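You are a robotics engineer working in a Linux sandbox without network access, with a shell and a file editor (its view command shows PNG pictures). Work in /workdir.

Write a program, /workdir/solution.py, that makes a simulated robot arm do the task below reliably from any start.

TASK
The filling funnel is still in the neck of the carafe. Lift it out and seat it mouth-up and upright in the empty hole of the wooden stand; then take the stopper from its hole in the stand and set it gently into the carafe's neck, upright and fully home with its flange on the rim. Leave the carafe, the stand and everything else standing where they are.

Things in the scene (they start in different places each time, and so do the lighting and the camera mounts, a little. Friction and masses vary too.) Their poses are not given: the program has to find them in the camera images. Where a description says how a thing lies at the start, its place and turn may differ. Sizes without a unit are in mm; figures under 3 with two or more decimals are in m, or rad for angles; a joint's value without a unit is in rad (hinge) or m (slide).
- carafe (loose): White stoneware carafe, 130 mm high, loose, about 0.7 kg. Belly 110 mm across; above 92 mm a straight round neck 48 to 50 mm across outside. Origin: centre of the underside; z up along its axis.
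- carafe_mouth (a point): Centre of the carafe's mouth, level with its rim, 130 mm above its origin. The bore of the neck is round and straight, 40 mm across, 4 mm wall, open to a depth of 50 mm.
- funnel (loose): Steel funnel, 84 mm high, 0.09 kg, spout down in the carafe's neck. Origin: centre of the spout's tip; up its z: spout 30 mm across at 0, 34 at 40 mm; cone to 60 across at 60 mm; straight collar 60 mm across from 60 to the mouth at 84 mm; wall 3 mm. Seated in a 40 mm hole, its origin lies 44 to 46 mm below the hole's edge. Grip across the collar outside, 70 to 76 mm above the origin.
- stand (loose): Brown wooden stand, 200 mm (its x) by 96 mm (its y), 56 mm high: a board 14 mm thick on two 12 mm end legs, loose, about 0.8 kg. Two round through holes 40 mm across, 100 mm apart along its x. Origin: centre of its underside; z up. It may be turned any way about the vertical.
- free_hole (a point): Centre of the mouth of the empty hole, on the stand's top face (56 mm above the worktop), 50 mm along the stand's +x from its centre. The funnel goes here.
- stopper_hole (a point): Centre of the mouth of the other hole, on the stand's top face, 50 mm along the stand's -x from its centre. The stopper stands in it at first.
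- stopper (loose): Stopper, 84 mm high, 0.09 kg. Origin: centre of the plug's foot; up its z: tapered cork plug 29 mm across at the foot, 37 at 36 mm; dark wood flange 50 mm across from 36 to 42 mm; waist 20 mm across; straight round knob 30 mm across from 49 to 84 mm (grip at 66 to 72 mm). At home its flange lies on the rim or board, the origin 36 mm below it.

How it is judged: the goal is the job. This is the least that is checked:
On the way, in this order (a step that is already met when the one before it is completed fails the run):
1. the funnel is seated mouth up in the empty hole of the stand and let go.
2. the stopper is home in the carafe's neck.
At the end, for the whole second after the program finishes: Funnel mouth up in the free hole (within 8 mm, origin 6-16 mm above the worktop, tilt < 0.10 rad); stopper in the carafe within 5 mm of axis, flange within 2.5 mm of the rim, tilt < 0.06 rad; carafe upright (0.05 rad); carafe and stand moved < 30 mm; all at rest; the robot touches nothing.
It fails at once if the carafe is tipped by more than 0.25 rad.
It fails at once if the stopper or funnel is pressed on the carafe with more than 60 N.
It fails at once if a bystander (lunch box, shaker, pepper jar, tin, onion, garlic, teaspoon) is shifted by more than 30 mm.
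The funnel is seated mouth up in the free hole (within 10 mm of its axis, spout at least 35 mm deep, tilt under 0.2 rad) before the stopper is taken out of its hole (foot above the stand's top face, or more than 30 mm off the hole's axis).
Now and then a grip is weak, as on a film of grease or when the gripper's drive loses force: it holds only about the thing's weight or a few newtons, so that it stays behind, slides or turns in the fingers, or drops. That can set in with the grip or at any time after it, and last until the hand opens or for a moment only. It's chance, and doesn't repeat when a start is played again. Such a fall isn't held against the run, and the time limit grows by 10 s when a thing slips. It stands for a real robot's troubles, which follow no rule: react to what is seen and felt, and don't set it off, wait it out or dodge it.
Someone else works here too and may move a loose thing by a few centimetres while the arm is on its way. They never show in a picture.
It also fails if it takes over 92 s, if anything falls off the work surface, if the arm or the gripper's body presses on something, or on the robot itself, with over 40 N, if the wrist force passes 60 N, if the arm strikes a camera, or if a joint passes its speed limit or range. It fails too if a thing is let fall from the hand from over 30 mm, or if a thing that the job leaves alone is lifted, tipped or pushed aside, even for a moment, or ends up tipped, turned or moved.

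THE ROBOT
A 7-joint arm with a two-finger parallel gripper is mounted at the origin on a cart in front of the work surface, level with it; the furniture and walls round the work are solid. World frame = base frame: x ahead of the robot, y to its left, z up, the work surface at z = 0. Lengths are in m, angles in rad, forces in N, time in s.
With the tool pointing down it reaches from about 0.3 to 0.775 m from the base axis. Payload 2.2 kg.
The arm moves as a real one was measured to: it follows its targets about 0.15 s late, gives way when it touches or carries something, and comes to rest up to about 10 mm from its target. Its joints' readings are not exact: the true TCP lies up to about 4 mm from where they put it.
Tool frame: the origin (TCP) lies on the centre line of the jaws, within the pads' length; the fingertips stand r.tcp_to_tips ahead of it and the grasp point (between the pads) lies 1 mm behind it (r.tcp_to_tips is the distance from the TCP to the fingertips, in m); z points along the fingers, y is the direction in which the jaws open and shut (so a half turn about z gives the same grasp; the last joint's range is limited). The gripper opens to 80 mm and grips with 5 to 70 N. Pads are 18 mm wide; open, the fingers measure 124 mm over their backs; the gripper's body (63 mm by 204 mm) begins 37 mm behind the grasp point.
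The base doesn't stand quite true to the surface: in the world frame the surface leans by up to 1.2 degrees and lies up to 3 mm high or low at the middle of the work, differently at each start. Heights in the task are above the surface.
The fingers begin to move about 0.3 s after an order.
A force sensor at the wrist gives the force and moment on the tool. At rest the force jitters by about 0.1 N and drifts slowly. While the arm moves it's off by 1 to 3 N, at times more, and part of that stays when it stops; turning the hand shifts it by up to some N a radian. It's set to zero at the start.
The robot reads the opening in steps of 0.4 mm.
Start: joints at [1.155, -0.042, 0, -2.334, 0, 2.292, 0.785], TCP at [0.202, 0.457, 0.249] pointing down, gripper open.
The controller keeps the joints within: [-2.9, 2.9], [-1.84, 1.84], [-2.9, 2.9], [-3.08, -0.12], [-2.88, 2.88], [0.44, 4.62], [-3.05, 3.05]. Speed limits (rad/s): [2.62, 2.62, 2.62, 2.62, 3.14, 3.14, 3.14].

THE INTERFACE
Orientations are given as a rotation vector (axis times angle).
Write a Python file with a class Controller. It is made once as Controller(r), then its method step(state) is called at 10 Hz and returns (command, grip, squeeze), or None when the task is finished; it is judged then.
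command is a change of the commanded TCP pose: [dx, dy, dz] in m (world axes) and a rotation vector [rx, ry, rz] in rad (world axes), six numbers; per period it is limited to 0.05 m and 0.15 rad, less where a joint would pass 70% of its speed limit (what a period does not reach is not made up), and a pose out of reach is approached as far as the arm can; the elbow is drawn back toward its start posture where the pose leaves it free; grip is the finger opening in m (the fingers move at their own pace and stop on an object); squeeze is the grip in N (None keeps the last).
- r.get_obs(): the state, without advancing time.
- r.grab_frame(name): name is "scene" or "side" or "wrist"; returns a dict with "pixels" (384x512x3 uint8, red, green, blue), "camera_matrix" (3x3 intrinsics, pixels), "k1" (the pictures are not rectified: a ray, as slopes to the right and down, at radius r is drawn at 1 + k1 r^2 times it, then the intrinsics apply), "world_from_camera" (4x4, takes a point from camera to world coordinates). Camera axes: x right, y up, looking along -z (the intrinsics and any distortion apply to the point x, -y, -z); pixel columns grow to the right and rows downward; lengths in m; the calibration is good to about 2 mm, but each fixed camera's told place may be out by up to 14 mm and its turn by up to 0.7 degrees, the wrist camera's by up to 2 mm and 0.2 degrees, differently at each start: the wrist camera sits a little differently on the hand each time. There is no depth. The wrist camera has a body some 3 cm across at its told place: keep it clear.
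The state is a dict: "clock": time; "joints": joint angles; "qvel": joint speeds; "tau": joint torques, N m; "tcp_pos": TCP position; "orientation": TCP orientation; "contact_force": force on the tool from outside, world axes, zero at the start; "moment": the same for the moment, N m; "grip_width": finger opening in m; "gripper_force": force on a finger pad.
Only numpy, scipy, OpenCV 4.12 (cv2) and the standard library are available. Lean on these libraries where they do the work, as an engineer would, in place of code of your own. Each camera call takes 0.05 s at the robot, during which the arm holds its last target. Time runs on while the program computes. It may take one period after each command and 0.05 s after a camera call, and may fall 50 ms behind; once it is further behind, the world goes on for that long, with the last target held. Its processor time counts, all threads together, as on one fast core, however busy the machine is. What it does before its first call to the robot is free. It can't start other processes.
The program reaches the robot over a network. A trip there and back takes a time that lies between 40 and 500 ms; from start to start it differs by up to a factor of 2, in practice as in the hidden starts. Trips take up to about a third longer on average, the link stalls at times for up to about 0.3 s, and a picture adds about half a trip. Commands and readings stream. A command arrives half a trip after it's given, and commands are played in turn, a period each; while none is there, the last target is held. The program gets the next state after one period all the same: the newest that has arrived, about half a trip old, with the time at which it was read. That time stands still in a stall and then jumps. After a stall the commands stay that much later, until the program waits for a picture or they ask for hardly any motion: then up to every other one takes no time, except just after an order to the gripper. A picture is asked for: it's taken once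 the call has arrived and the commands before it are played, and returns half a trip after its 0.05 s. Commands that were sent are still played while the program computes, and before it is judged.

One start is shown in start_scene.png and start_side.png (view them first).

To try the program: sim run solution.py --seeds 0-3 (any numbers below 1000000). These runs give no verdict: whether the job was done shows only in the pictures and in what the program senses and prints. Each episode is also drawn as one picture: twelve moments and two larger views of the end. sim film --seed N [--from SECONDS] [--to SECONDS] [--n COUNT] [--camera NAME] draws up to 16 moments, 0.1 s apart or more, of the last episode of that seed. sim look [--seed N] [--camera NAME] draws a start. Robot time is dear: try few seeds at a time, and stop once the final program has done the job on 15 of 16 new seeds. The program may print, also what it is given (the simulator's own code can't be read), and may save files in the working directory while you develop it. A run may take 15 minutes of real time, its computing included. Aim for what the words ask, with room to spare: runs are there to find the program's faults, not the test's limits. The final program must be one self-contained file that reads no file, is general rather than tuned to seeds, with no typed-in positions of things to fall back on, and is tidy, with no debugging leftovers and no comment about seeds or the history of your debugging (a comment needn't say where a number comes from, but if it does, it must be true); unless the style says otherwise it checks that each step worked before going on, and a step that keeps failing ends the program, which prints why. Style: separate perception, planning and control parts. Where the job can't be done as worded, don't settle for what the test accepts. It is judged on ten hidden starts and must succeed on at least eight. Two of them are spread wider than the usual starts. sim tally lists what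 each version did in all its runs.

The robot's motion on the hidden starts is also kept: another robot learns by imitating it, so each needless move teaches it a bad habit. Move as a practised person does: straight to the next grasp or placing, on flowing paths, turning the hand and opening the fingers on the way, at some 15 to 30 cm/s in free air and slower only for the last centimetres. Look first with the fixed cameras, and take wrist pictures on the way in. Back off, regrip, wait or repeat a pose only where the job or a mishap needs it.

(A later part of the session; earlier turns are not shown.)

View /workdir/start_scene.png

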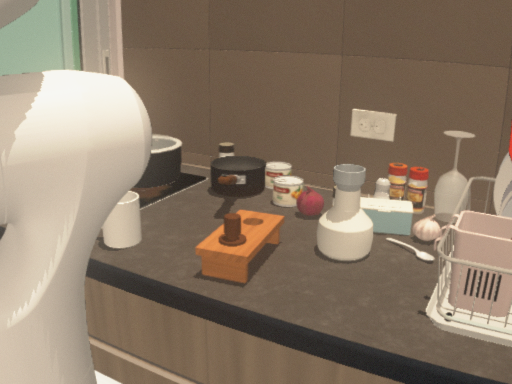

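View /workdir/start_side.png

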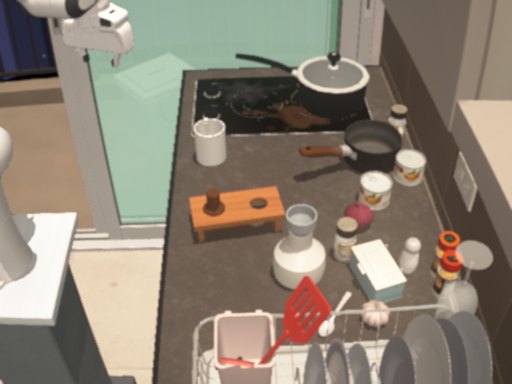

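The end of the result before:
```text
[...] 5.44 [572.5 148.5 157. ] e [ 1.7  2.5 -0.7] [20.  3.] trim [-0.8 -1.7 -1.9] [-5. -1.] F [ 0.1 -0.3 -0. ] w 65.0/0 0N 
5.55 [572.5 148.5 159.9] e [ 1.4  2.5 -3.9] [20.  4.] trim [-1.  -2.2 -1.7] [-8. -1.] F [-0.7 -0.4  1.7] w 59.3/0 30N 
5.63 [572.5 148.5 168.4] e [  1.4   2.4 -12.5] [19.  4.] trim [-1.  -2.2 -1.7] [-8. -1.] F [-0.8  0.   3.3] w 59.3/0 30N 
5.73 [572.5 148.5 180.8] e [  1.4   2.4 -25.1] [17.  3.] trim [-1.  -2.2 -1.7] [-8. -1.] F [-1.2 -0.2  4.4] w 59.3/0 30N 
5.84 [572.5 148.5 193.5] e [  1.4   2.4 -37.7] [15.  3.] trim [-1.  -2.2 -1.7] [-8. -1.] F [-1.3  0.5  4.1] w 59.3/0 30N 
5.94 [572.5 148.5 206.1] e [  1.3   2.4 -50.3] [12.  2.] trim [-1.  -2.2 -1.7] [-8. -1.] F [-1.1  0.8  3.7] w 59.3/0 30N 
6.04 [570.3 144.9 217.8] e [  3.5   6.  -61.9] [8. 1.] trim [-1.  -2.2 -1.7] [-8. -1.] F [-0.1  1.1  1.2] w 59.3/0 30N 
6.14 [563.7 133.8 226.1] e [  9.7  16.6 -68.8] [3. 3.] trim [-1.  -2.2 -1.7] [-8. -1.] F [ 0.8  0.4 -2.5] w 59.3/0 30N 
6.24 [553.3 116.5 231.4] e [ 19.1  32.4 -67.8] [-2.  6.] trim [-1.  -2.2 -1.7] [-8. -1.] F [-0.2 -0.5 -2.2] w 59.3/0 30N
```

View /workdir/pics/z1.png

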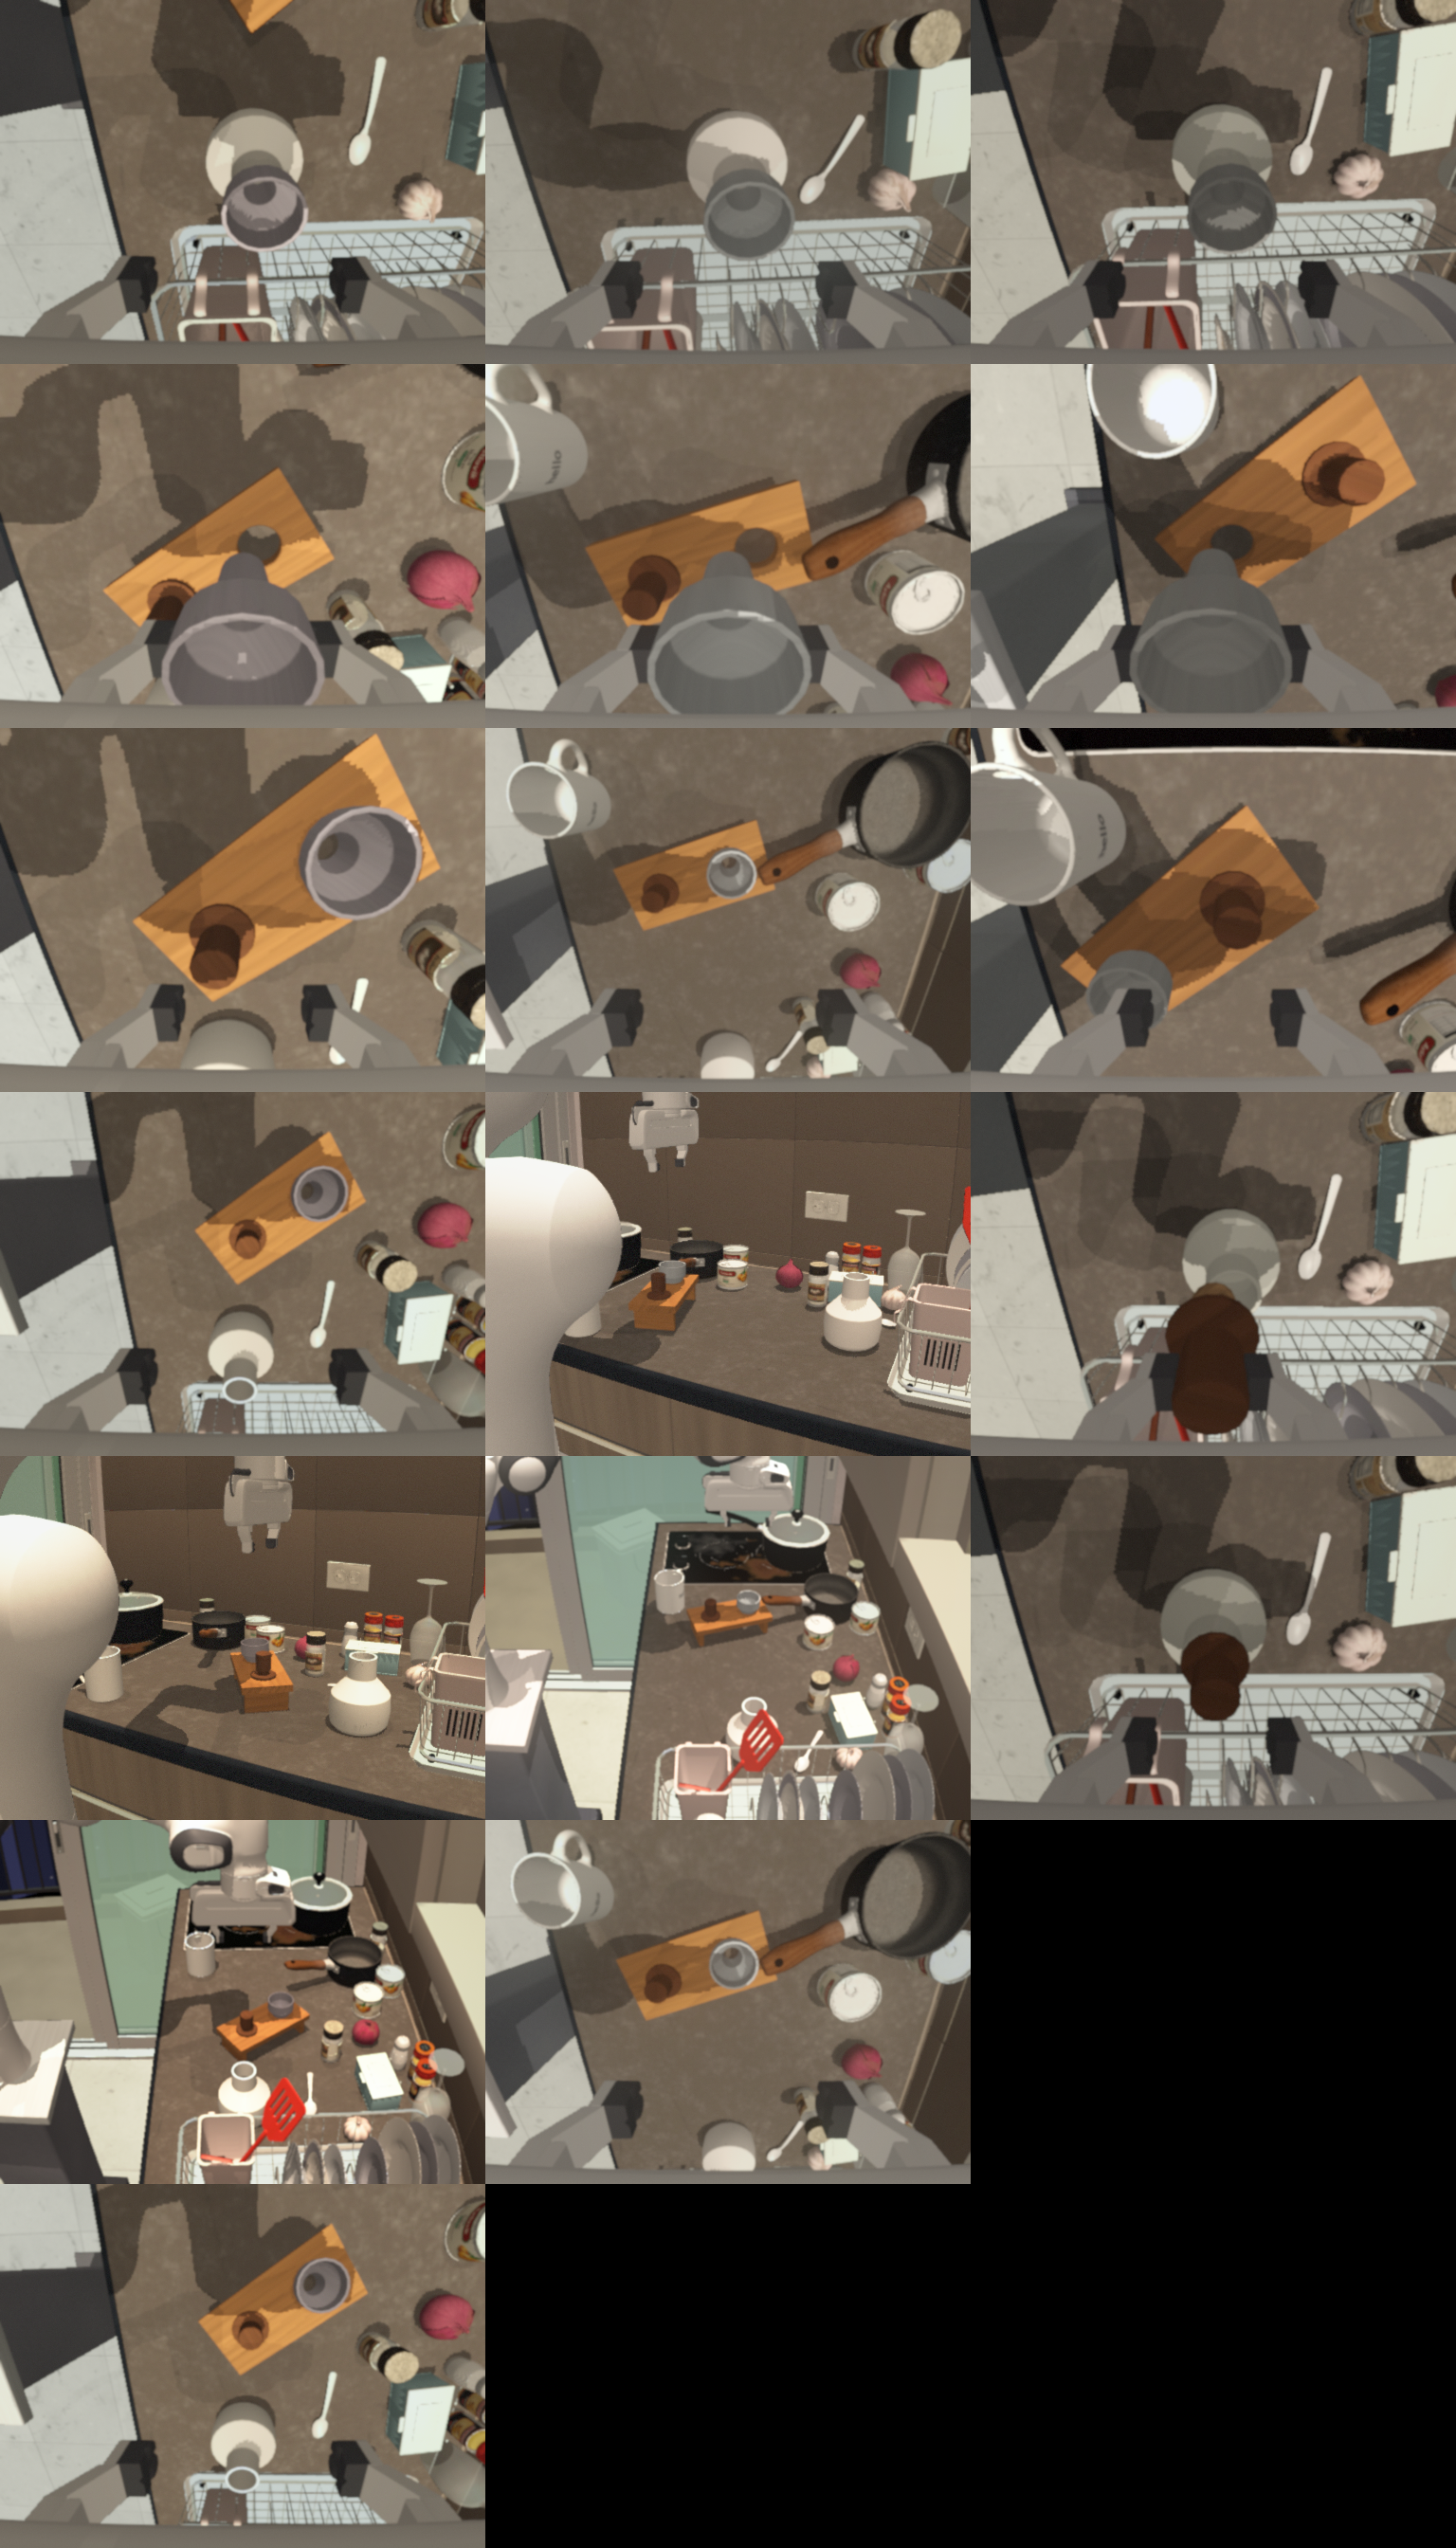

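```bash
cd /workdir; mkdir -p data/old; cp data/seed_*.pkl data/old/; cat > dev/armmodel.py <<'E'
from lib import *
from kin import DH
q0=np.array([1.155,-0.042,0,-2.334,0,2.292,0.785])
MASS=[4.97,.647,3.228,3.588,1.226,1.666,.735+.85]
COM=np.array([[0,0,-.05],[0,-.029,.003],[.028,.039,-.067],[-.053,.104,.027],[-.012,.041,-.038],[.06,-.014,-.01],[.005,0,.115]])
INER=[.01,.02,.03,.025,.025,.004,.008]
def kin(q,mass=False):
    T=np.eye(4);ax=[];o=[];cs=[]
    for (a,d,s),t,cm in zip(DH,q,COM):
        ca,sa=1-abs(s),s;c,n=np.cos(t),np.sin(t)
        T=T@np.array([[c,-n,0,a],[n*ca,c*ca,-sa,-d*sa],[n*sa,c*sa,ca,d*ca],[0,0,0,1]]);ax.append(T[:3,2]);o.append(T[:3,3]);cs.append(carry(T,cm))
    ax=np.array(ax);o=np.array(o);T=T@pose((0,0,.2096),(0,0,-np.pi/4));J=np.vstack([np.cross(ax,T[:3,3]-o).T,ax.T])
    if not mass:return T,J
    M=np.zeros((7,7))
    for i in range(7):
        Jv=np.cross(ax[:i+1],cs[i]-o[:i+1]);M[:i+1,:i+1]+=MASS[i]*Jv@Jv.T+INER[i]*ax[:i+1]@ax[:i+1].T
    return T,J,M
def ik(q,T,gain):
    A,J=kin(q);P=np.linalg.pinv(J);q=q+gain*(np.eye(7)-P@J)@(q0-q)
    for it in range(3):
        A,J=kin(q);q=q+np.linalg.pinv(J)@difference(T,A)
    return q
def sent_of(s):
    if s[0]=='h':
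        L=pickle.load(open(f'data/hover_{s[1:]}.pkl','rb'))['log'];return [l[0] for l in L],[pose(l[1],l[2]) for l in L]
    L=pickle.load(open(f'data/old/seed_{s}.pkl','rb'))['log'];S=[];z=None
    for st,ref,trim,op,cpu,ris in L:
        aim=nudge(ref,trim);out=unit(aim[:3,3]*[1,1,0]);cl=0 if z is None else (ref[2,3]-z)*10;z=ref[2,3]
        dr=np.r_[.0035*ris*out,-.018*ris*np.cross(UP,out)] if int(s)<3 else np.r_[.0043*(ris+3*cl)*out,-.02*ris*np.cross(UP,out)]
        S.append(nudge(aim,-dr))
    return [l[0] for l in L],S
def advance(q,v,qc,J,M,x,dt,tau):
    # batch: q,v,qc (...,7); x params
    Kq,Dq,f=x[...,0:7],x[...,7:14],x[...,14:21];I=np.eye(7)
    JT=np.swapaxes(J,-1,-2);Gt=JT[...,:3]@J[...,:3,:];Gr=JT[...,3:]@J[...,3:,:];e=lambda i:x[...,i,None,None]
    K=Kq[...,None]*I+e(21)*Gt+e(22)*Gr;D=Dq[...,None]*I+e(23)*Gt+e(24)*Gr;Mm=M*e(25)+e(26)*I
    C=np.linalg.inv(Mm/dt+D+dt*K);mv=lambda A,b:(A@b[...,None])[...,0]
    free=mv(C,mv(Mm,v)/dt+mv(K,qc-q));R=x[...,27,None]/f
    for it in range(6):
        for j in range(7):
            tau[...,j]=np.clip(tau[...,j]+(free[...,j]-(C[...,j,:]*tau).sum(-1)-R[...,j]*tau[...,j])/(C[...,j,j]+R[...,j]),-f[...,j],f[...,j])
    v=free-mv(C,tau);return q+dt*v,v
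X0=np.array([40,30,50,25,35,25,10, 4,6,5,5,3,2,1, .8,.8,.8,1,.8,.7,.3, 750,15,37,2,1,.1,.003])
E
cat > dev/fitarm.py <<'E'
from armmodel import *
names=['h0','h3','h6','0','1','2','3','6','8','10','4','7'];dt=.025;N=760
RUN=[sent_of(n) for n in names]
for g in (.03,.05,.07,.1,.15):
    c=[]
    for ST,S in RUN[:6]:
        q=q0.copy();Q=[]
        for T in S:q=ik(q,T,g);Q.append(q[2])
        c.append(np.std(np.array(Q[:-4])-[s['joints'][2] for s in ST[4:]]))
    print(g,np.array(c)*1e3)
    if g==.03 or np.mean(c)<best[0]:best=np.mean(c),g
g=best[1];QC=[];JJ=[];MMs=[];OB=[];tt=np.arange(N)*dt
for ST,S in RUN:
    t=np.array([s['clock'] for s in ST]);Q=np.array([s['joints'] for s in ST]);q=q0.copy();C=[]
    for T in S:q=ik(q,T,g);C.append(q)
    C=np.array(C);n=len(C)-1;nxt=t[1:]-.1;start=nxt.copy()
    for k in range(1,n):start[k]=max(start[k-1]+.098,nxt[k])
    kt=np.c_[start,start+.097].ravel();kq=np.stack([np.vstack([q0,C[:n-1]]),C[:n]],1).reshape(-1,7)
    qm=np.array([np.interp(tt,t,Q[:,j]) for j in range(7)]).T
    at=lambda d:np.array([np.interp(tt-d,kt,kq[:,j]) for j in range(7)]).T
    d=min(np.arange(.2,.45,.01),key=lambda d:np.abs(at(d)-qm)[:,[0,1,3]].sum());print('lag',round(d,2),end=' ')
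    QC.append((kt,kq,d));k=[kin(a,True) for a in qm];JJ.append([a[1] for a in k]);MMs.append([a[2] for a in k])
    ob=[]
    for i,s in enumerate(ST):
        if 0<i and t[i]>t[i-1] and t[i]<tt[-2] and np.linalg.norm(s['contact_force'])<3.5:
            J=kin(s['joints'])[1];v=J@s['qvel'];sp=np.linalg.norm(v[:3]);u=unit(v[:3])
            W=np.zeros((6,6));W[:3,:3]=1e3*(np.eye(3)-np.outer(u,u)*(1-1/(1+sp/.02)))/(1+np.linalg.norm(v[:2])/.1);W[3,3]=W[4,4]=150;W[5,5]=40/(1+abs(v[5])*20)
            ob.append((t[i]/dt,s['joints'],W@J))
    OB.append([np.array(a) for a in zip(*ob)])
JJ=np.array(JJ).swapaxes(0,1);MMs=np.array(MMs).swapaxes(0,1)
def sim(P):
    x=(X0*np.exp(P[:,:28]))[:,None];B=len(P)
    qc=np.array([[[np.interp(tt-d+.17+.05*sh,kt,kq[:,j]) for j in range(7)] for kt,kq,d in QC] for sh in P[:,28]]).transpose(3,0,1,2)
    q=np.tile(q0,(B,len(QC),1));v=q*0;tau=q*0;H=[]
    for i in range(N):
        H.append(q);q,v=advance(q,v,qc[i],JJ[i],MMs[i],x,dt,tau)
    H=np.array(H);out=[]
    for r,(ti,qm,WJ) in enumerate(OB):
        i=ti.astype(int);a=(ti-i)[:,None,None];e=H[i,:,r]*(1-a)+H[i+1,:,r]*a-qm[:,None];out.append(np.einsum('nij,nbj->bni',WJ,e))
    return np.concatenate(out,1).reshape(B,-1)
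p=np.zeros(29);lam=3
for it in range(12):
    R=sim(np.vstack([p,p+.02*np.eye(29)]));r=R[0];J=(R[1:]-r).T/.02;w=1/(1+(r/1.5)**2)
    print(it,np.median(abs(r.reshape(-1,6)),0).round(2).tolist(),np.sqrt((r.reshape(-1,6)**2).mean(0)).round(2).tolist(),flush=True)
    H=J.T*w@J;p=p-np.clip(np.linalg.solve(H+30*np.eye(29)+.01*np.diag(np.diag(H)),J.T@(w*r)+10*p),-.6,.6)
x=X0*np.exp(p[:28]);print(x.round(3).tolist(),p[28],g);np.save('data/armx.npy',np.r_[x,g,p[28]])
E
time python3 dev/fitarm.py
```

```text
0.03 [ 75.  165.2  67.4  52.4  76.1  90.8]
0.05 [ 72.3 155.5  84.2  64.7  72.  109.3]
0.07 [ 72.4 153.2  95.5  77.8  73.4 127.2]
0.1 [ 73.6 153.2 105.9  91.3  77.5 145.5]
0.15 [ 75.5 154.8 114.7 103.7  83.4 162.8]
lag 0.38 lag 0.38 lag 0.44 lag 0.39 lag 0.4 lag 0.36 lag 0.38 lag 0.4 lag 0.34 lag 0.39 lag 0.44 lag 0.44 0 [1.32, 0.76, 1.57, 0.94, 0.69, 0.12] [1.89, 1.31, 4.15, 1.62, 1.3, 0.18]
1 [0.69, 0.73, 1.32, 0.68, 0.51, 0.15] [1.24, 1.26, 3.59, 1.51, 1.06, 0.2]
2 [0.54, 0.69, 1.02, 0.59, 0.46, 0.16] [1.1, 1.26, 3.23, 1.5, 1.04, 0.22]
3 [0.51, 0.61, 0.94, 0.6, 0.45, 0.17] [1.06, 1.26, 3.11, 1.5, 1.04, 0.24]
4 [0.49, 0.58, 0.91, 0.61, 0.45, 0.18] [1.04, 1.26, 3.04, 1.5, 1.04, 0.25]
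5 [0.52, 0.56, 0.89, 0.63, 0.46, 0.19] [1.04, 1.26, 3.0, 1.5, 1.04, 0.26]
6 [0.5, 0.56, 0.87, 0.63, 0.47, 0.19] [1.04, 1.26, 2.98, 1.5, 1.04, 0.26]
7 [0.49, 0.56, 0.87, 0.64, 0.46, 0.19] [1.05, 1.26, 2.97, 1.5, 1.04, 0.26]
8 [0.49, 0.57, 0.87, 0.64, 0.47, 0.19] [1.05, 1.26, 2.96, 1.5, 1.05, 0.27]
9 [0.5, 0.56, 0.87, 0.64, 0.47, 0.2] [1.05, 1.26, 2.96, 1.5, 1.04, 0.27]
10 [0.49, 0.56, 0.87, 0.64, 0.47, 0.2] [1.05, 1.26, 2.96, 1.5, 1.05, 0.27]
11 [0.49, 0.56, 0.87, 0.65, 0.47, 0.2] [1.05, 1.26, 2.96, 1.5, 1.05, 0.27]
[56.786, 33.897, 55.606, 22.905, 44.783, 16.554, 14.772, 4.419, 3.755, 6.909, 4.018, 5.715, 2.01, 1.918, 0.762, 1.475, 0.518, 0.394, 1.294, 0.635, 0.256, 283.843, 12.808, 5.138, 3.524, 0.368, 0.172, 0.0] 0.7817205980561829 0.03

real	0m21.550s
user	0m23.038s
sys	0m0.198s
```

```bash
cd /workdir; cat > dev/z.py <<'E'
from armmodel import *
RUN=[sent_of(n) for n in ['h0','h3','h6','0','1','2']]
for name,W in (('j3',[0,0,1,0,0,0,0]),('no1',[0,1,1,1,1,1,1]),('no17',[0,1,1,1,1,1,0]),('35',[0,0,1,0,1,0,0])):
  for g in (.05,.08,.12,.18,.25):
    c=[]
    for ST,S in RUN:
        q=q0.copy();Q=[]
        for T in S:
            A,J=kin(q);q=q+g*(np.eye(7)-np.linalg.pinv(J)@J)@((q0-q)*W);q=ik(q,T,0);Q.append(q[2])
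        c.append(np.std(np.array(Q[:-4])-[s['joints'][2] for s in ST[4:]]))
    print(name,g,np.array(c)*1e3)
E
python3 dev/z.py
```

```text
j3 0.05 [13.3 47.3 19.9 26.1 36.8 37.2]
j3 0.08 [ 7.7 18.1  8.4 15.5 16.9 24.3]
j3 0.12 [23.4 61.2 18.4 32.  38.4 48.3]
j3 0.18 [ 38.  102.6  33.4  52.7  68.5  76.6]
j3 0.25 [ 47.6 129.6  44.   67.1  89.2  95.8]
no1 0.05 [ 78.2 123.7  95.8 116.8 119.9 173.7]
no1 0.08 [ 78.7  97.8  87.7 111.9 112.7 174.5]
no1 0.12 [ 79.3  79.7  84.1 115.3 120.7 179.8]
no1 0.18 [ 82.2  74.7  83.5 123.4 136.1 191.6]
no1 0.25 [ 85.3  78.6  84.4 130.3 148.1 202.6]
no17 0.05 [13.8 37.4 11.2 13.1 24.4 18.9]
no17 0.08 [ 7.7 24.6 17.1 22.1 19.9 24.7]
no17 0.12 [23.5 71.3 30.1 45.3 51.3 57.6]
no17 0.18 [ 38.2 111.9  41.8  65.4  79.4  86.3]
no17 0.25 [ 47.8 137.6  49.7  78.4  97.6 104.7]
35 0.05 [13.4 40.8 14.5 14.3 27.1 20.3]
35 0.08 [ 7.3 21.3 11.1 19.8 17.  24. ]
35 0.12 [23.3 67.5 24.6 43.3 48.5 57.2]
35 0.18 [ 38.1 108.5  38.   64.1  77.5  86.4]
35 0.25 [ 47.7 134.8  47.1  77.7  96.4 105.1]
```

```bash
cd /workdir; sed -i 's/@(q0-q)$/@((q0-q)*[0,0,1,0,1,0,0])/' dev/armmodel.py; sed -i 's/for g in (.03,.05,.07,.1,.15)/for g in (.06,.066,.072)/; s/g==.03/g==.06/' dev/fitarm.py; grep -n "gain\*" dev/armmodel.py; python3 dev/fitarm.py | tail -5
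```

```text
19:    A,J=kin(q);P=np.linalg.pinv(J);q=q+gain*(np.eye(7)-P@J)@((q0-q)*[0,0,1,0,1,0,0])
8 [0.48, 0.55, 0.35, 0.27, 0.33, 0.13] [0.82, 1.02, 0.94, 0.42, 0.63, 0.18]
9 [0.48, 0.56, 0.35, 0.27, 0.33, 0.13] [0.82, 1.03, 0.94, 0.42, 0.63, 0.18]
10 [0.48, 0.56, 0.36, 0.27, 0.33, 0.13] [0.82, 1.03, 0.94, 0.42, 0.63, 0.18]
11 [0.48, 0.55, 0.36, 0.27, 0.33, 0.13] [0.82, 1.03, 0.94, 0.42, 0.63, 0.18]
[71.664, 57.041, 85.411, 13.015, 59.163, 38.086, 14.519, 8.507, 7.295, 11.0, 3.85, 5.009, 2.374, 1.28, 1.115, 1.563, 0.92, 0.555, 1.563, 1.343, 0.399, 348.801, 2.135, 5.649, 2.144, 0.67, 0.189, 0.001] 0.7760627202813126 0.066
```

```bash
cd /workdir; cp src/f_ctrl.py dev/f_ctrl_simple.py; python3 - <<'E'
s=open('src/f_ctrl.py').read()
a=s.index('class Arm:'); b=s.index('    def follow')
s=s[:a]+'''class Drag:
    """Predicts how far joint friction and damping will hold the hand off a moving reference.

    The constants describe the arm and were fitted to recordings of its motion.
    """

    # Per joint: link length, link offset, link twist in quarter turns.
    LINKS = [(0, 0.333, 0), (0, 0, -1), (0, 0.316, 1), (0.0825, 0, 1), (-0.0825, 0.384, -1), (0, 0, 1), (0.088, 0, 1)]
    TOOL = pose((0, 0, 0.2096), (0, 0, -np.pi / 4))
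    JOINT_STIFFNESS, TOOL_STIFFNESS = np.diag([72, 57, 85, 13, 59, 38, 14.5]), np.diag([350] * 3 + [2] * 3)
    JOINT_DAMPING, TOOL_DAMPING = np.diag([8.5, 7.3, 11, 3.9, 5, 2.4, 1.3]), np.diag([5.6] * 3 + [2.1] * 3)
    FRICTION = np.array([1.1, 1.55, 0.9, 0.55, 1.55, 1.35, 0.4])
    ELBOW_PULL = 0.066 * np.array([0, 0, 1, 0, 1, 0, 0])
    COMMON_LAG = 0.13

    def __init__(self, joints):
        self.joints, self.sliding = np.array(joints), np.zeros(7)

    def kinematics(self, joints):
        T, frames = np.eye(4), []
        for (length, offset, twist), angle in zip(self.LINKS, joints):
            T = T @ pose((length, 0, 0), (twist * np.pi / 2, 0, 0)) @ pose((0, 0, offset), (0, 0, angle))
            frames.append(T)
        T, frames = T @ self.TOOL, np.array(frames)
        axes = frames[:, :3, 2]
        return T, np.c_[np.cross(axes, T[:3, 3] - frames[:, :3, 3]), axes].T

    def lead(self, reference):
        """Advance by one period; the step to add to the reference so that the hand stays on its path."""
        joints = self.joints * (1 - self.ELBOW_PULL)
        for _ in range(2):
            T, J = self.kinematics(joints)
            joints = joints + J.T @ np.linalg.solve(J @ J.T + 1e-4 * np.eye(6), difference(reference, T))
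        change, self.joints = joints - self.joints, joints
        self.sliding = np.clip(self.sliding + np.clip(change / 0.002, -1.3, 1.3), -1, 1)
        speed = change / PERIOD
        torque = self.FRICTION * self.sliding + (self.JOINT_DAMPING + J.T @ self.TOOL_DAMPING @ J) @ speed
        return J @ (np.linalg.solve(self.JOINT_STIFFNESS + J.T @ self.TOOL_STIFFNESS @ J, torque)
                    - self.COMMON_LAG * speed)


class Arm:
    """Turns a reference pose into commands, making up for drag and for steady offsets."""

    LAG = 0.37  # s from giving a command to reading its effect
    STEADY = np.array([3 * MM] * 3 + [0.015] * 3)
    TRIM_LIMIT = np.array([5 * MM] * 3 + [0.03] * 3)
    GAIN, FADE = 0.25, 0.1

    def __init__(self, state):
        self.state = state
        self.reference = self.sent = self.hand
        self.drag = Drag(state["joints"])
        self.opening, self.squeeze = 0.08, 30.0
        self.trim, self.trimming = np.zeros(6), False
        self.aims = deque([(state["clock"], self.reference)], maxlen=12)

    @property
    def hand(self):
        return pose(self.state["tcp_pos"], self.state["orientation"])

    @property
    def width(self):
        return self.state["grip_width"]

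    @property
    def force(self):
        return np.asarray(self.state["contact_force"])

    def read(self, state):
        fresh = state["clock"] > self.state["clock"]
        self.state = state
        if fresh and self.trimming:
            self._update_trim()

    def _update_trim(self):
        """Cancel the offset from the pose aimed at one lag ago, along the axes that were steady then."""
        hand, then = self.hand, self.state["clock"] - self.LAG
        times = [time for time, _ in self.aims]
        offsets = np.array([difference(hand, aim) for _, aim in self.aims])
        window = np.array([np.interp(then + np.array([-0.2, -0.1, 0, 0.1]), times, axis) for axis in offsets.T])
        trust = 1 / (1 + (np.ptp(window, axis=1) / self.STEADY) ** 4)
        wanted = np.clip(-window[:, 2], -self.TRIM_LIMIT, self.TRIM_LIMIT)
        self.trim += self.GAIN * trust * (wanted - self.trim)

    def move_to(self, reference):
        self.trim *= np.exp(-np.linalg.norm((reference - self.reference)[:2, 3]) / self.FADE)
        self.reference = reference

    def command(self):
        aim = nudge(self.reference, self.trim)
        self.aims.append((max(self.state["clock"], self.aims[-1][0] + 0.7 * PERIOD), aim))
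        step = difference(nudge(aim, self.drag.lead(self.reference)), self.sent)
        step /= max(1, np.linalg.norm(step[:3]) / 0.045, np.linalg.norm(step[3:]) / 0.14)
        self.sent = nudge(self.sent, step)
        return step, self.opening, self.squeeze

'''+s[b:]
open('src/f_ctrl.py','w').write(s)
E
cat > dev/bench.py <<'E'
from armmodel import *
import lib
from collections import deque
XX=np.load('/workdir/data/armx.npy')
class Plant:
    def __init__(s,rng):
        s.x=XX[:28]*np.exp(.12*rng.normal(size=28));s.q=q0.copy();s.qc=q0.copy();s.v=q0*0;s.tau=q0*0;s.T=kin(q0)[0];s.t=0;s.n=rng.integers(8,12)
        s.buf=deque([q0]*s.n);s.H=[];s.g=.066*np.exp(.15*rng.normal())
    def state(s):
        T=kin(s.q)[0];return dict(clock=s.t,joints=s.q,tcp_pos=T[:3,3],orientation=Rotation.from_matrix(T[:3,:3]).as_rotvec(),contact_force=np.zeros(3),grip_width=.06,gripper_force=30)
    def step(s,cmd):
        s.T=nudge(s.T,cmd);new=ik(s.qc,s.T,s.g);T,J,M=kin(s.q,True)
        for k in range(4):
            s.buf.append(s.qc+(new-s.qc)*(k+1)/4);s.q,s.v=advance(s.q,s.v,s.buf.popleft(),J,M,s.x,.025,s.tau)
        s.qc=new;s.t+=.1
def episode(Arm,seed):
    rng=np.random.default_rng(seed);P=Plant(rng);arm=Arm(P.state());out=[]
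    c=np.array([rng.uniform(.48,.68),rng.uniform(-.18,-.05)]);d=np.array([rng.uniform(.48,.64),rng.uniform(.12,.28)])
    if seed%2:c,d=d,c
    a=rng.uniform(0,6.28);u=.05*np.array([np.cos(a),np.sin(a)]);watch=[None];rec=[]
    def script():
        clear=0
        for k,(p,z,cr,hov,ent) in enumerate([(c,.157,.25,.06,.025),(d+u,.083,.235,HOV+.045,.048),(d-u,.087,.152,.06,.025),(c,.161,.235,HOV+.036,.039)]):
            g=hand_pose((*p,z),np.pi/2);err=np.r_[rng.normal(size=2)*(.012 if k<2 else .001),0]
            arm.trimming=k%2==0 and Arm.__dict__.get('DRAG_PITCH')
            yield from arm.follow(plan_transit(arm.reference,raised(pose(err)@g,hov),clear,cr))
            for i in range(2):P.step(np.zeros(6))
            arm.state=P.state();watch[0]=(k,g,ent);t=P.t
            yield from arm.descend(plan_descent(arm.reference,g,z+ent,HOLE_SPEED if k%2 else NEAR_SPEED),touch_below=z if k%2 else -np.inf)
            tt=P.t-t
            yield from arm.wait(lambda:False,.55);arm.trimming=False
            yield from arm.wait(lambda:False,.1)
            e=(arm.hand-g)[:3,3];out.extend([np.linalg.norm(e[:2])*1e3,abs(e[2])*1e3,max(rec+[0])*1e3,tt]);rec.clear();watch[0]=(9,arm.hand,.04) if k%2==0 else None
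            clear=z+[.05,.028,.066,0][k]
    lift=[0]
    for _ in script():
        P.step(arm.command()[0]);arm.read(P.state())
        if watch[0]:
            k,g,ent=watch[0];h=arm.hand[2,3]-g[2,3]
            if k==9:
                if h<ent: lift.append(np.linalg.norm((carry(arm.hand,[0,0,.07-h])-carry(g,[0,0,.07-h]))[:2])*1e3)
                else: watch[0]=None
            elif h<ent: L=[0,0,(.07-ent+h)*(k%2)];rec.append(np.linalg.norm((carry(arm.hand,L)-carry(g,L))[:2]))
    return out+[max(lift),P.t]
HOV=.04
def bench(Arm,name,n=16):
    R=np.array([episode(Arm,s) for s in range(n)]);print(name,'\n mean',R.mean(0),'\n max ',R.max(0),flush=True)
if __name__=='__main__':
    print('per stop: final xy, final z, max in hole, time; then lift err, total')
    ns=dict(vars(lib));exec(open('/workdir/dev/f_ctrl_simple.py').read(),ns)
    bench(ns['Arm'],'simple');bench(Arm,'joint')
E
time python3 dev/bench.py
```

```text
per stop: final xy, final z, max in hole, time; then lift err, total
simple 
 mean [ 1.6  1.4  2.9  1.3  1.3  2.7  3.8  2.2  1.4  0.6  3.8  1.3  2.2  0.9  4.7  1.9  4.7 19. ] 
 max  [ 3.5  3.3  5.2  1.7  2.1  5.9  6.7  2.3  4.2  2.   5.5  1.6  3.8  2.   6.2  1.9  7.5 20.4]
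joint 
 mean [ 0.4  0.8  2.   1.1  1.3  0.8  2.5  2.2  1.   0.4  2.   1.2  0.6  1.7  2.2  1.9  2.7 18.6] 
 max  [ 1.2  1.7  3.4  1.7  2.7  1.9  4.3  2.3  2.4  1.4  5.2  1.6  0.9  3.   3.3  1.9  7.8 19.9]

real	0m20.921s
user	0m21.337s
sys	0m0.092s
```

```bash
cd /workdir; cat > dev/z.py <<'E'
from bench import *
import bench as B, multiprocessing as mp
src=open('/workdir/src/f_ctrl.py').read()
V=[('base',[]),('lag.10',[('COMMON_LAG = 0.13','COMMON_LAG = 0.10')]),('lag.17',[('COMMON_LAG = 0.13','COMMON_LAG = 0.17')]),('gain.15',[('FADE = 0.25','FADE = 0.15')]),('gain.4',[('FADE = 0.25','FADE = 0.4')]),('gain0',[('FADE = 0.25','FADE = 0.0')]),
('d.0007',[('change / 0.002, -1.3, 1.3','change / 0.0007, -2, 2')]),('d.005',[('change / 0.002','change / 0.005')]),('f.85',[('self.FRICTION * self.sliding','.85*self.FRICTION * self.sliding')]),('fade.03',[('0.25, 0.1','0.25, 0.03')]),('steady',[('[3 * MM] * 3','[1.5 * MM] * 3')]),('hov',[])]
def f(a):
    s=src
    for o,n in a[1]: assert o in s;s=s.replace(o,n)
    B.HOV=.055 if a[0]=='hov' else .04
    ns=dict(vars(lib));exec(s,ns);R=np.array([episode(ns['Arm'],k) for k in range(20)])
    G=R[:,:16].reshape(-1,4,4)
    return '%-8s final %s inhole %s lift %.1f/%.1f t %.1f'%(a[0],np.r_[G[...,0].mean(0),G[...,0].max(0)],np.r_[G[...,2].mean(0),G[...,2].max(0)],R[:,16].mean(),R[:,16].max(),R[:,17].mean())
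with mp.Pool(4) as p:print('\n'.join(p.map(f,V)))
E
OMP_NUM_THREADS=1 python3 dev/z.py
```

```text
base     final [0.4 1.4 1.  0.6 1.2 2.7 2.4 0.9] inhole [2.  2.6 1.9 2.3 3.4 4.3 5.2 3.3] lift 2.7/7.8 t 18.6
lag.10   final [0.5 1.4 1.2 0.7 1.2 2.8 2.9 1. ] inhole [2.1 2.6 2.2 2.  3.6 4.3 5.1 3. ] lift 2.9/7.5 t 18.6
lag.17   final [0.5 1.4 1.3 0.7 1.1 2.7 2.8 1. ] inhole [2.1 2.7 2.  2.8 4.3 4.3 3.3 4.1] lift 2.7/6.0 t 18.7
gain.15  final [0.5 1.3 0.9 0.7 1.6 2.3 2.2 1. ] inhole [1.9 2.5 1.6 2.  3.4 3.9 4.9 2.8] lift 2.6/7.5 t 18.6
gain.4   final [0.6 1.6 1.  0.6 1.2 3.  2.9 0.9] inhole [2.2 2.8 2.2 2.6 3.5 4.8 5.4 3.9] lift 2.9/7.5 t 18.6
gain0    final [1.  1.  0.9 0.9 2.1 2.4 2.9 1.7] inhole [1.9 2.2 1.4 1.6 3.5 3.9 4.3 2.9] lift 2.1/3.4 t 18.5
d.0007   final [0.4 1.4 0.8 0.6 1.3 2.8 1.7 0.9] inhole [2.  2.9 1.6 2.5 3.7 4.9 4.3 4.4] lift 3.0/6.4 t 18.4
d.005    final [0.4 1.1 1.  0.7 0.9 2.9 2.  1. ] inhole [2.  2.5 2.4 2.  3.5 3.8 5.4 2.9] lift 2.8/5.8 t 18.8
f.85     final [0.4 1.1 0.8 0.5 1.7 2.2 2.2 1.1] inhole [2.  2.6 1.7 2.5 3.5 3.9 2.9 3.5] lift 2.5/5.6 t 18.7
fade.03  final [0.4 1.4 1.  0.6 1.2 2.7 2.5 0.9] inhole [2.  2.6 1.9 2.2 3.4 4.4 4.8 3.3] lift 2.8/7.9 t 18.6
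steady   final [0.4 1.4 1.  0.6 1.  2.8 2.3 0.9] inhole [1.9 2.5 1.8 2.2 3.5 3.8 5.1 3.3] lift 2.8/7.8 t 18.5
hov      final [0.4 1.5 0.9 0.6 1.2 3.  2.4 0.9] inhole [2.  2.5 1.9 2.3 3.4 3.7 5.3 3.4] lift 2.7/7.8 t 18.8
```

```bash
cd /workdir; python3 - <<'E'
s=open('src/f_ctrl.py').read()
s=s.replace("GAIN, FADE = 0.25, 0.1","GAIN, FADE = 0.15, 0.1").replace("change / 0.002","change / 0.003").replace("FRICTION = np.array([1.1, 1.55, 0.9, 0.55, 1.55, 1.35, 0.4])","FRICTION = np.array([1.0, 1.4, 0.8, 0.5, 1.4, 1.2, 0.35])")
open('src/f_ctrl.py','w').write(s)
s=open('src/a_geom.py').read()
s=s.replace('''        self.grid = np.zeros(''','''        ring = np.exp(1j * np.linspace(0, 2 * np.pi, 16, endpoint=False))
        self.skin = np.vstack([np.c_[r * ring.real, r * ring.imag, np.full(16, z)] for r, z in self.section])
        self.grid = np.zeros(''')
s=s.replace('''    centre, reach = 49 * MM * UP, 112 * MM
''','''    centre, reach = 49 * MM * UP, 112 * MM
    skin = np.array(list(product((-1, 1), (-1, 1), (0, 1)))) * [*HALF, TOP]  # legs included
''').replace("skin = 0.3 * MM","margin = 0.3 * MM").replace("- skin","- margin").replace("+ skin","+ margin")
s=s.replace('''        self.reach = np.linalg.norm(self.half)
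''','''        self.reach = np.linalg.norm(self.half)
        self.skin = np.array(list(product(*zip(low, high))))
''').replace("import deque, namedtuple\n","import deque, namedtuple\nfrom itertools import product\n")
open('src/a_geom.py','w').write(s)
E
cat > src/d_clutter.py <<'E'

def silhouette(picture, bodies):
    """Mask of the pixels covered by the convex hulls of the placed bodies."""
    mask = np.zeros(picture.rgb.shape[:2], np.uint8)
    for shape, T in bodies:
        pixels = np.clip(picture.project(carry(T, shape.skin)), -2000, 2000).round().astype(np.int32)
        cv2.fillConvexPoly(mask, cv2.convexHull(pixels), 1)
    return cv2.dilate(mask, np.ones((5, 5), np.uint8)) > 0


def tones(picture):
    """Log brightness and the two log colour ratios of every pixel."""
    return cv2.transform(cv2.log(cv2.GaussianBlur(picture.rgb, (0, 0), 1.0) + 12), Picture.CHANNELS)


def tone_at(picture, points):
    pixels = picture.project(points)
    return np.median(sample(tones(picture), pixels[None, picture.shows(pixels)])[0], axis=0)


class Clutter:
    """Where unknown things may stand: a point is free if some picture shows bare worktop behind it."""

    def __init__(self):
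        self.views = []

    def add(self, picture, known, screens=(), frame=np.eye(4)):
        """known are bodies accounted for elsewhere; frame is where the picture puts the origin of later queries."""
        around = carry(known[0][1], level_shifts(0.2, 0.02))
        difference_in_tone = tones(picture) - tone_at(picture, around)
        shade = difference_in_tone[..., 0] / Picture.CHANNELS[0].sum()
        bare = (np.linalg.norm(difference_in_tone[..., 1:], axis=2) < 0.09) & (shade > -0.85) & (shade < 0.38)
        free = (bare | silhouette(picture, known)) & ~silhouette(picture, screens)
        self.views.append((picture, cv2.blur(free.astype(np.float32), (3, 3)), frame))

    def doubt(self, points):
        """For each point, 0 if it is seen to be free and 1 if something may be there."""
        return 1 - np.max([sample(free, picture.project(carry(frame, points))[None])[0]
                           for picture, free, frame in self.views], axis=0)

E
python3 - <<'E'
s=open('/workdir/src/e_plan.py').read()
a=s.index('def hand_probes'); b=s.index('def upright_grasp')
s=s[:a]+'''def finger_probes(opening):
    """Points in and just behind the fingers, in the tool frame."""
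    return np.array([(x, side * (opening / 2 + back), z) for side in (-1, 1) for x in (-0.012, 0, 0.012)
                     for back, z in product((0.004, 0.012, 0.02, 0.028), (0.006, -0.008, -0.022))])


BODY_PROBES = np.array([*product((-0.034, 0.034), np.linspace(-0.105, 0.105, 11), (-0.037, -0.055)),
                        (0.08, 0, -0.067), (0.097, 0, -0.084), (0.055, 0, -0.07), (0.08, 0.017, -0.084),
                        (0.08, -0.017, -0.084)])


def carafe_clearance(points, carafe):
    local = carry(inverse(carafe), points)
    radius = np.interp(local[:, 2], [0.058, 0.092], [0.055, 0.025])
    return np.maximum(np.hypot(local[:, 0], local[:, 1]) - radius, local[:, 2] - CARAFE.height).min()


def roomy_yaw(position, opening, carafe, doubt, present=USUAL_YAW, shunned=()):
    """The yaw for a hand at the position: near the usual one, with room for the fingers and the body."""
    def cost(yaw):
        hand = hand_pose(position, yaw)
        body = carry(hand, BODY_PROBES)
        return (3 * ramp(carafe_clearance(body, carafe), 30 * MM, 5 * MM)
                + 4 * doubt(carry(hand, finger_probes(opening))).mean() + 1.5 * doubt(body).mean()
                + 0.3 * abs(yaw - USUAL_YAW) + 0.1 * abs(yaw - present)
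                + sum(ramp(abs(yaw - bad), 0.7, 0.2) for bad in shunned))

    return min(USUAL_YAW + np.linspace(-1.2, 1.2, 17), key=cost)


'''+s[b:]
open('/workdir/src/e_plan.py','w').write(s)
E
cat > dev/yaw.py <<'E'
from lib import *
ims=[]
for s in [int(a) for a in sys.argv[1:]] or range(16):
    d=pickle.load(open(f'data/start_{s}.pkl','rb'));vs=[Picture(d[n]) for n in('scene','side')]
    c=survey_carafe(vs).pose;st=survey_stand(vs).pose;C=Clutter();t=time.time()
    for v in vs:
        T=locate(v,STAND_WITH_STOPPER,st,.024).pose;fr=T@inverse(st)
        C.add(v,placed(STAND_WITH_STOPPER,T)+placed(CARAFE_WITH_FUNNEL,fr@c),frame=fr)
    ys=[];row=[np.where(f[...,None]>.5,v.rgb[:,:,::-1]*.5+[60,0,0],v.rgb[:,:,::-1]).astype(np.uint8) for v,f,_ in C.views];txt=''
    for P,op in ((carry(st@FUNNEL_IN_STAND,.072*UP),.07),(carry(st@STOPPER_IN_STAND,.067*UP),.054)):
        y=roomy_yaw(P,op,c,C.doubt);ys.append(np.degrees(y-USUAL_YAW))
        txt+=' | '+' '.join('%.2f/%.2f'%(C.doubt(carry(hand_pose(P,a),finger_probes(op))).mean(),C.doubt(carry(hand_pose(P,a),BODY_PROBES)).mean()) for a in USUAL_YAW+np.array([-.9,-.45,0,.45,.9]))
        pts=carry(hand_pose(P,y),finger_probes(op))
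        for im,(v,f,fr) in zip(row,C.views):
            for p,db in zip(v.project(carry(fr,pts)),C.doubt(pts)):im[int(p[1]),int(p[0])]=(0,0,255) if db>.5 else (0,255,0)
    print(s,np.round(ys),txt)
    ims.append(np.hstack([r[90:330,60:460] for r in row]))
cv2.imwrite('pics/z1.png',np.vstack([np.hstack(ims[i*2:i*2+2]) for i in range(len(ims)//2)]))
E
python3 dev/yaw.py
```

View /workdir/pics/z1.png

```text
0 [0. 0.]  | 0.00/0.00 0.00/0.00 0.00/0.00 0.00/0.00 0.00/0.00 | 0.00/0.00 0.00/0.00 0.00/0.00 0.00/0.00 0.00/0.00
1 [0. 0.]  | 0.00/0.02 0.00/0.02 0.00/0.01 0.00/0.03 0.00/0.02 | 0.10/0.31 0.02/0.34 0.00/0.25 0.00/0.23 0.01/0.31
2 [0. 0.]  | 0.00/0.00 0.00/0.00 0.00/0.02 0.00/0.00 0.00/0.00 | 0.00/0.00 0.00/0.00 0.00/0.00 0.00/0.02 0.00/0.00
3 [0. 0.]  | 0.00/0.02 0.00/0.00 0.00/0.01 0.00/0.02 0.00/0.01 | 0.00/0.00 0.00/0.00 0.00/0.00 0.00/0.02 0.00/0.01
4 [0. 0.]  | 0.00/0.00 0.00/0.00 0.00/0.00 0.00/0.00 0.00/0.00 | 0.00/0.00 0.00/0.00 0.00/0.00 0.00/0.00 0.00/0.00
5 [0. 0.]  | 0.00/0.00 0.00/0.00 0.00/0.00 0.00/0.01 0.00/0.04 | 0.00/0.00 0.00/0.00 0.00/0.00 0.00/0.00 0.00/0.00
6 [0. 0.]  | 0.00/0.00 0.00/0.00 0.00/0.00 0.00/0.00 0.00/0.00 | 0.00/0.00 0.00/0.03 0.00/0.00 0.00/0.00 0.00/0.00
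7 [ 9. 43.]  | 0.29/0.47 0.19/0.40 0.03/0.36 0.00/0.44 0.05/0.45 | 0.36/0.56 0.44/0.61 0.44/0.63 0.27/0.59 0.13/0.65
8 [0. 0.]  | 0.00/0.00 0.00/0.00 0.00/0.00 0.00/0.00 0.00/0.00 | 0.00/0.00 0.00/0.00 0.00/0.00 0.00/0.00 0.00/0.00
9 [43.  0.]  | 0.01/0.18 0.13/0.13 0.24/0.17 0.10/0.08 0.00/0.06 | 0.00/0.24 0.00/0.27 0.00/0.22 0.00/0.18 0.00/0.26
10 [0. 0.]  | 0.00/0.02 0.00/0.00 0.00/0.04 0.00/0.04 0.00/0.01 | 0.00/0.00 0.00/0.00 0.00/0.00 0.00/0.00 0.00/0.00
11 [0. 0.]  | 0.00/0.00 0.00/0.03 0.00/0.00 0.00/0.00 0.00/0.00 | 0.00/0.00 0.00/0.07 0.00/0.05 0.03/0.08 0.08/0.00
12 [0. 0.]  | 0.00/0.03 0.00/0.03 0.00/0.04 0.00/0.07 0.00/0.06 | 0.00/0.02 0.00/0.01 0.00/0.04 0.00/0.03 0.00/0.00
13 [0. 0.]  | 0.16/0.37 0.04/0.42 0.00/0.43 0.01/0.47 0.13/0.39 | 0.00/0.18 0.00/0.12 0.00/0.13 0.00/0.12 0.00/0.09
14 [0. 0.]  | 0.00/0.09 0.00/0.11 0.00/0.12 0.00/0.06 0.00/0.13 | 0.21/0.24 0.15/0.21 0.05/0.27 0.09/0.25 0.21/0.26
15 [0. 0.]  | 0.00/0.20 0.00/0.14 0.00/0.16 0.00/0.14 0.00/0.09 | 0.00/0.03 0.00/0.04 0.02/0.01 0.05/0.03 0.13/0.05
```

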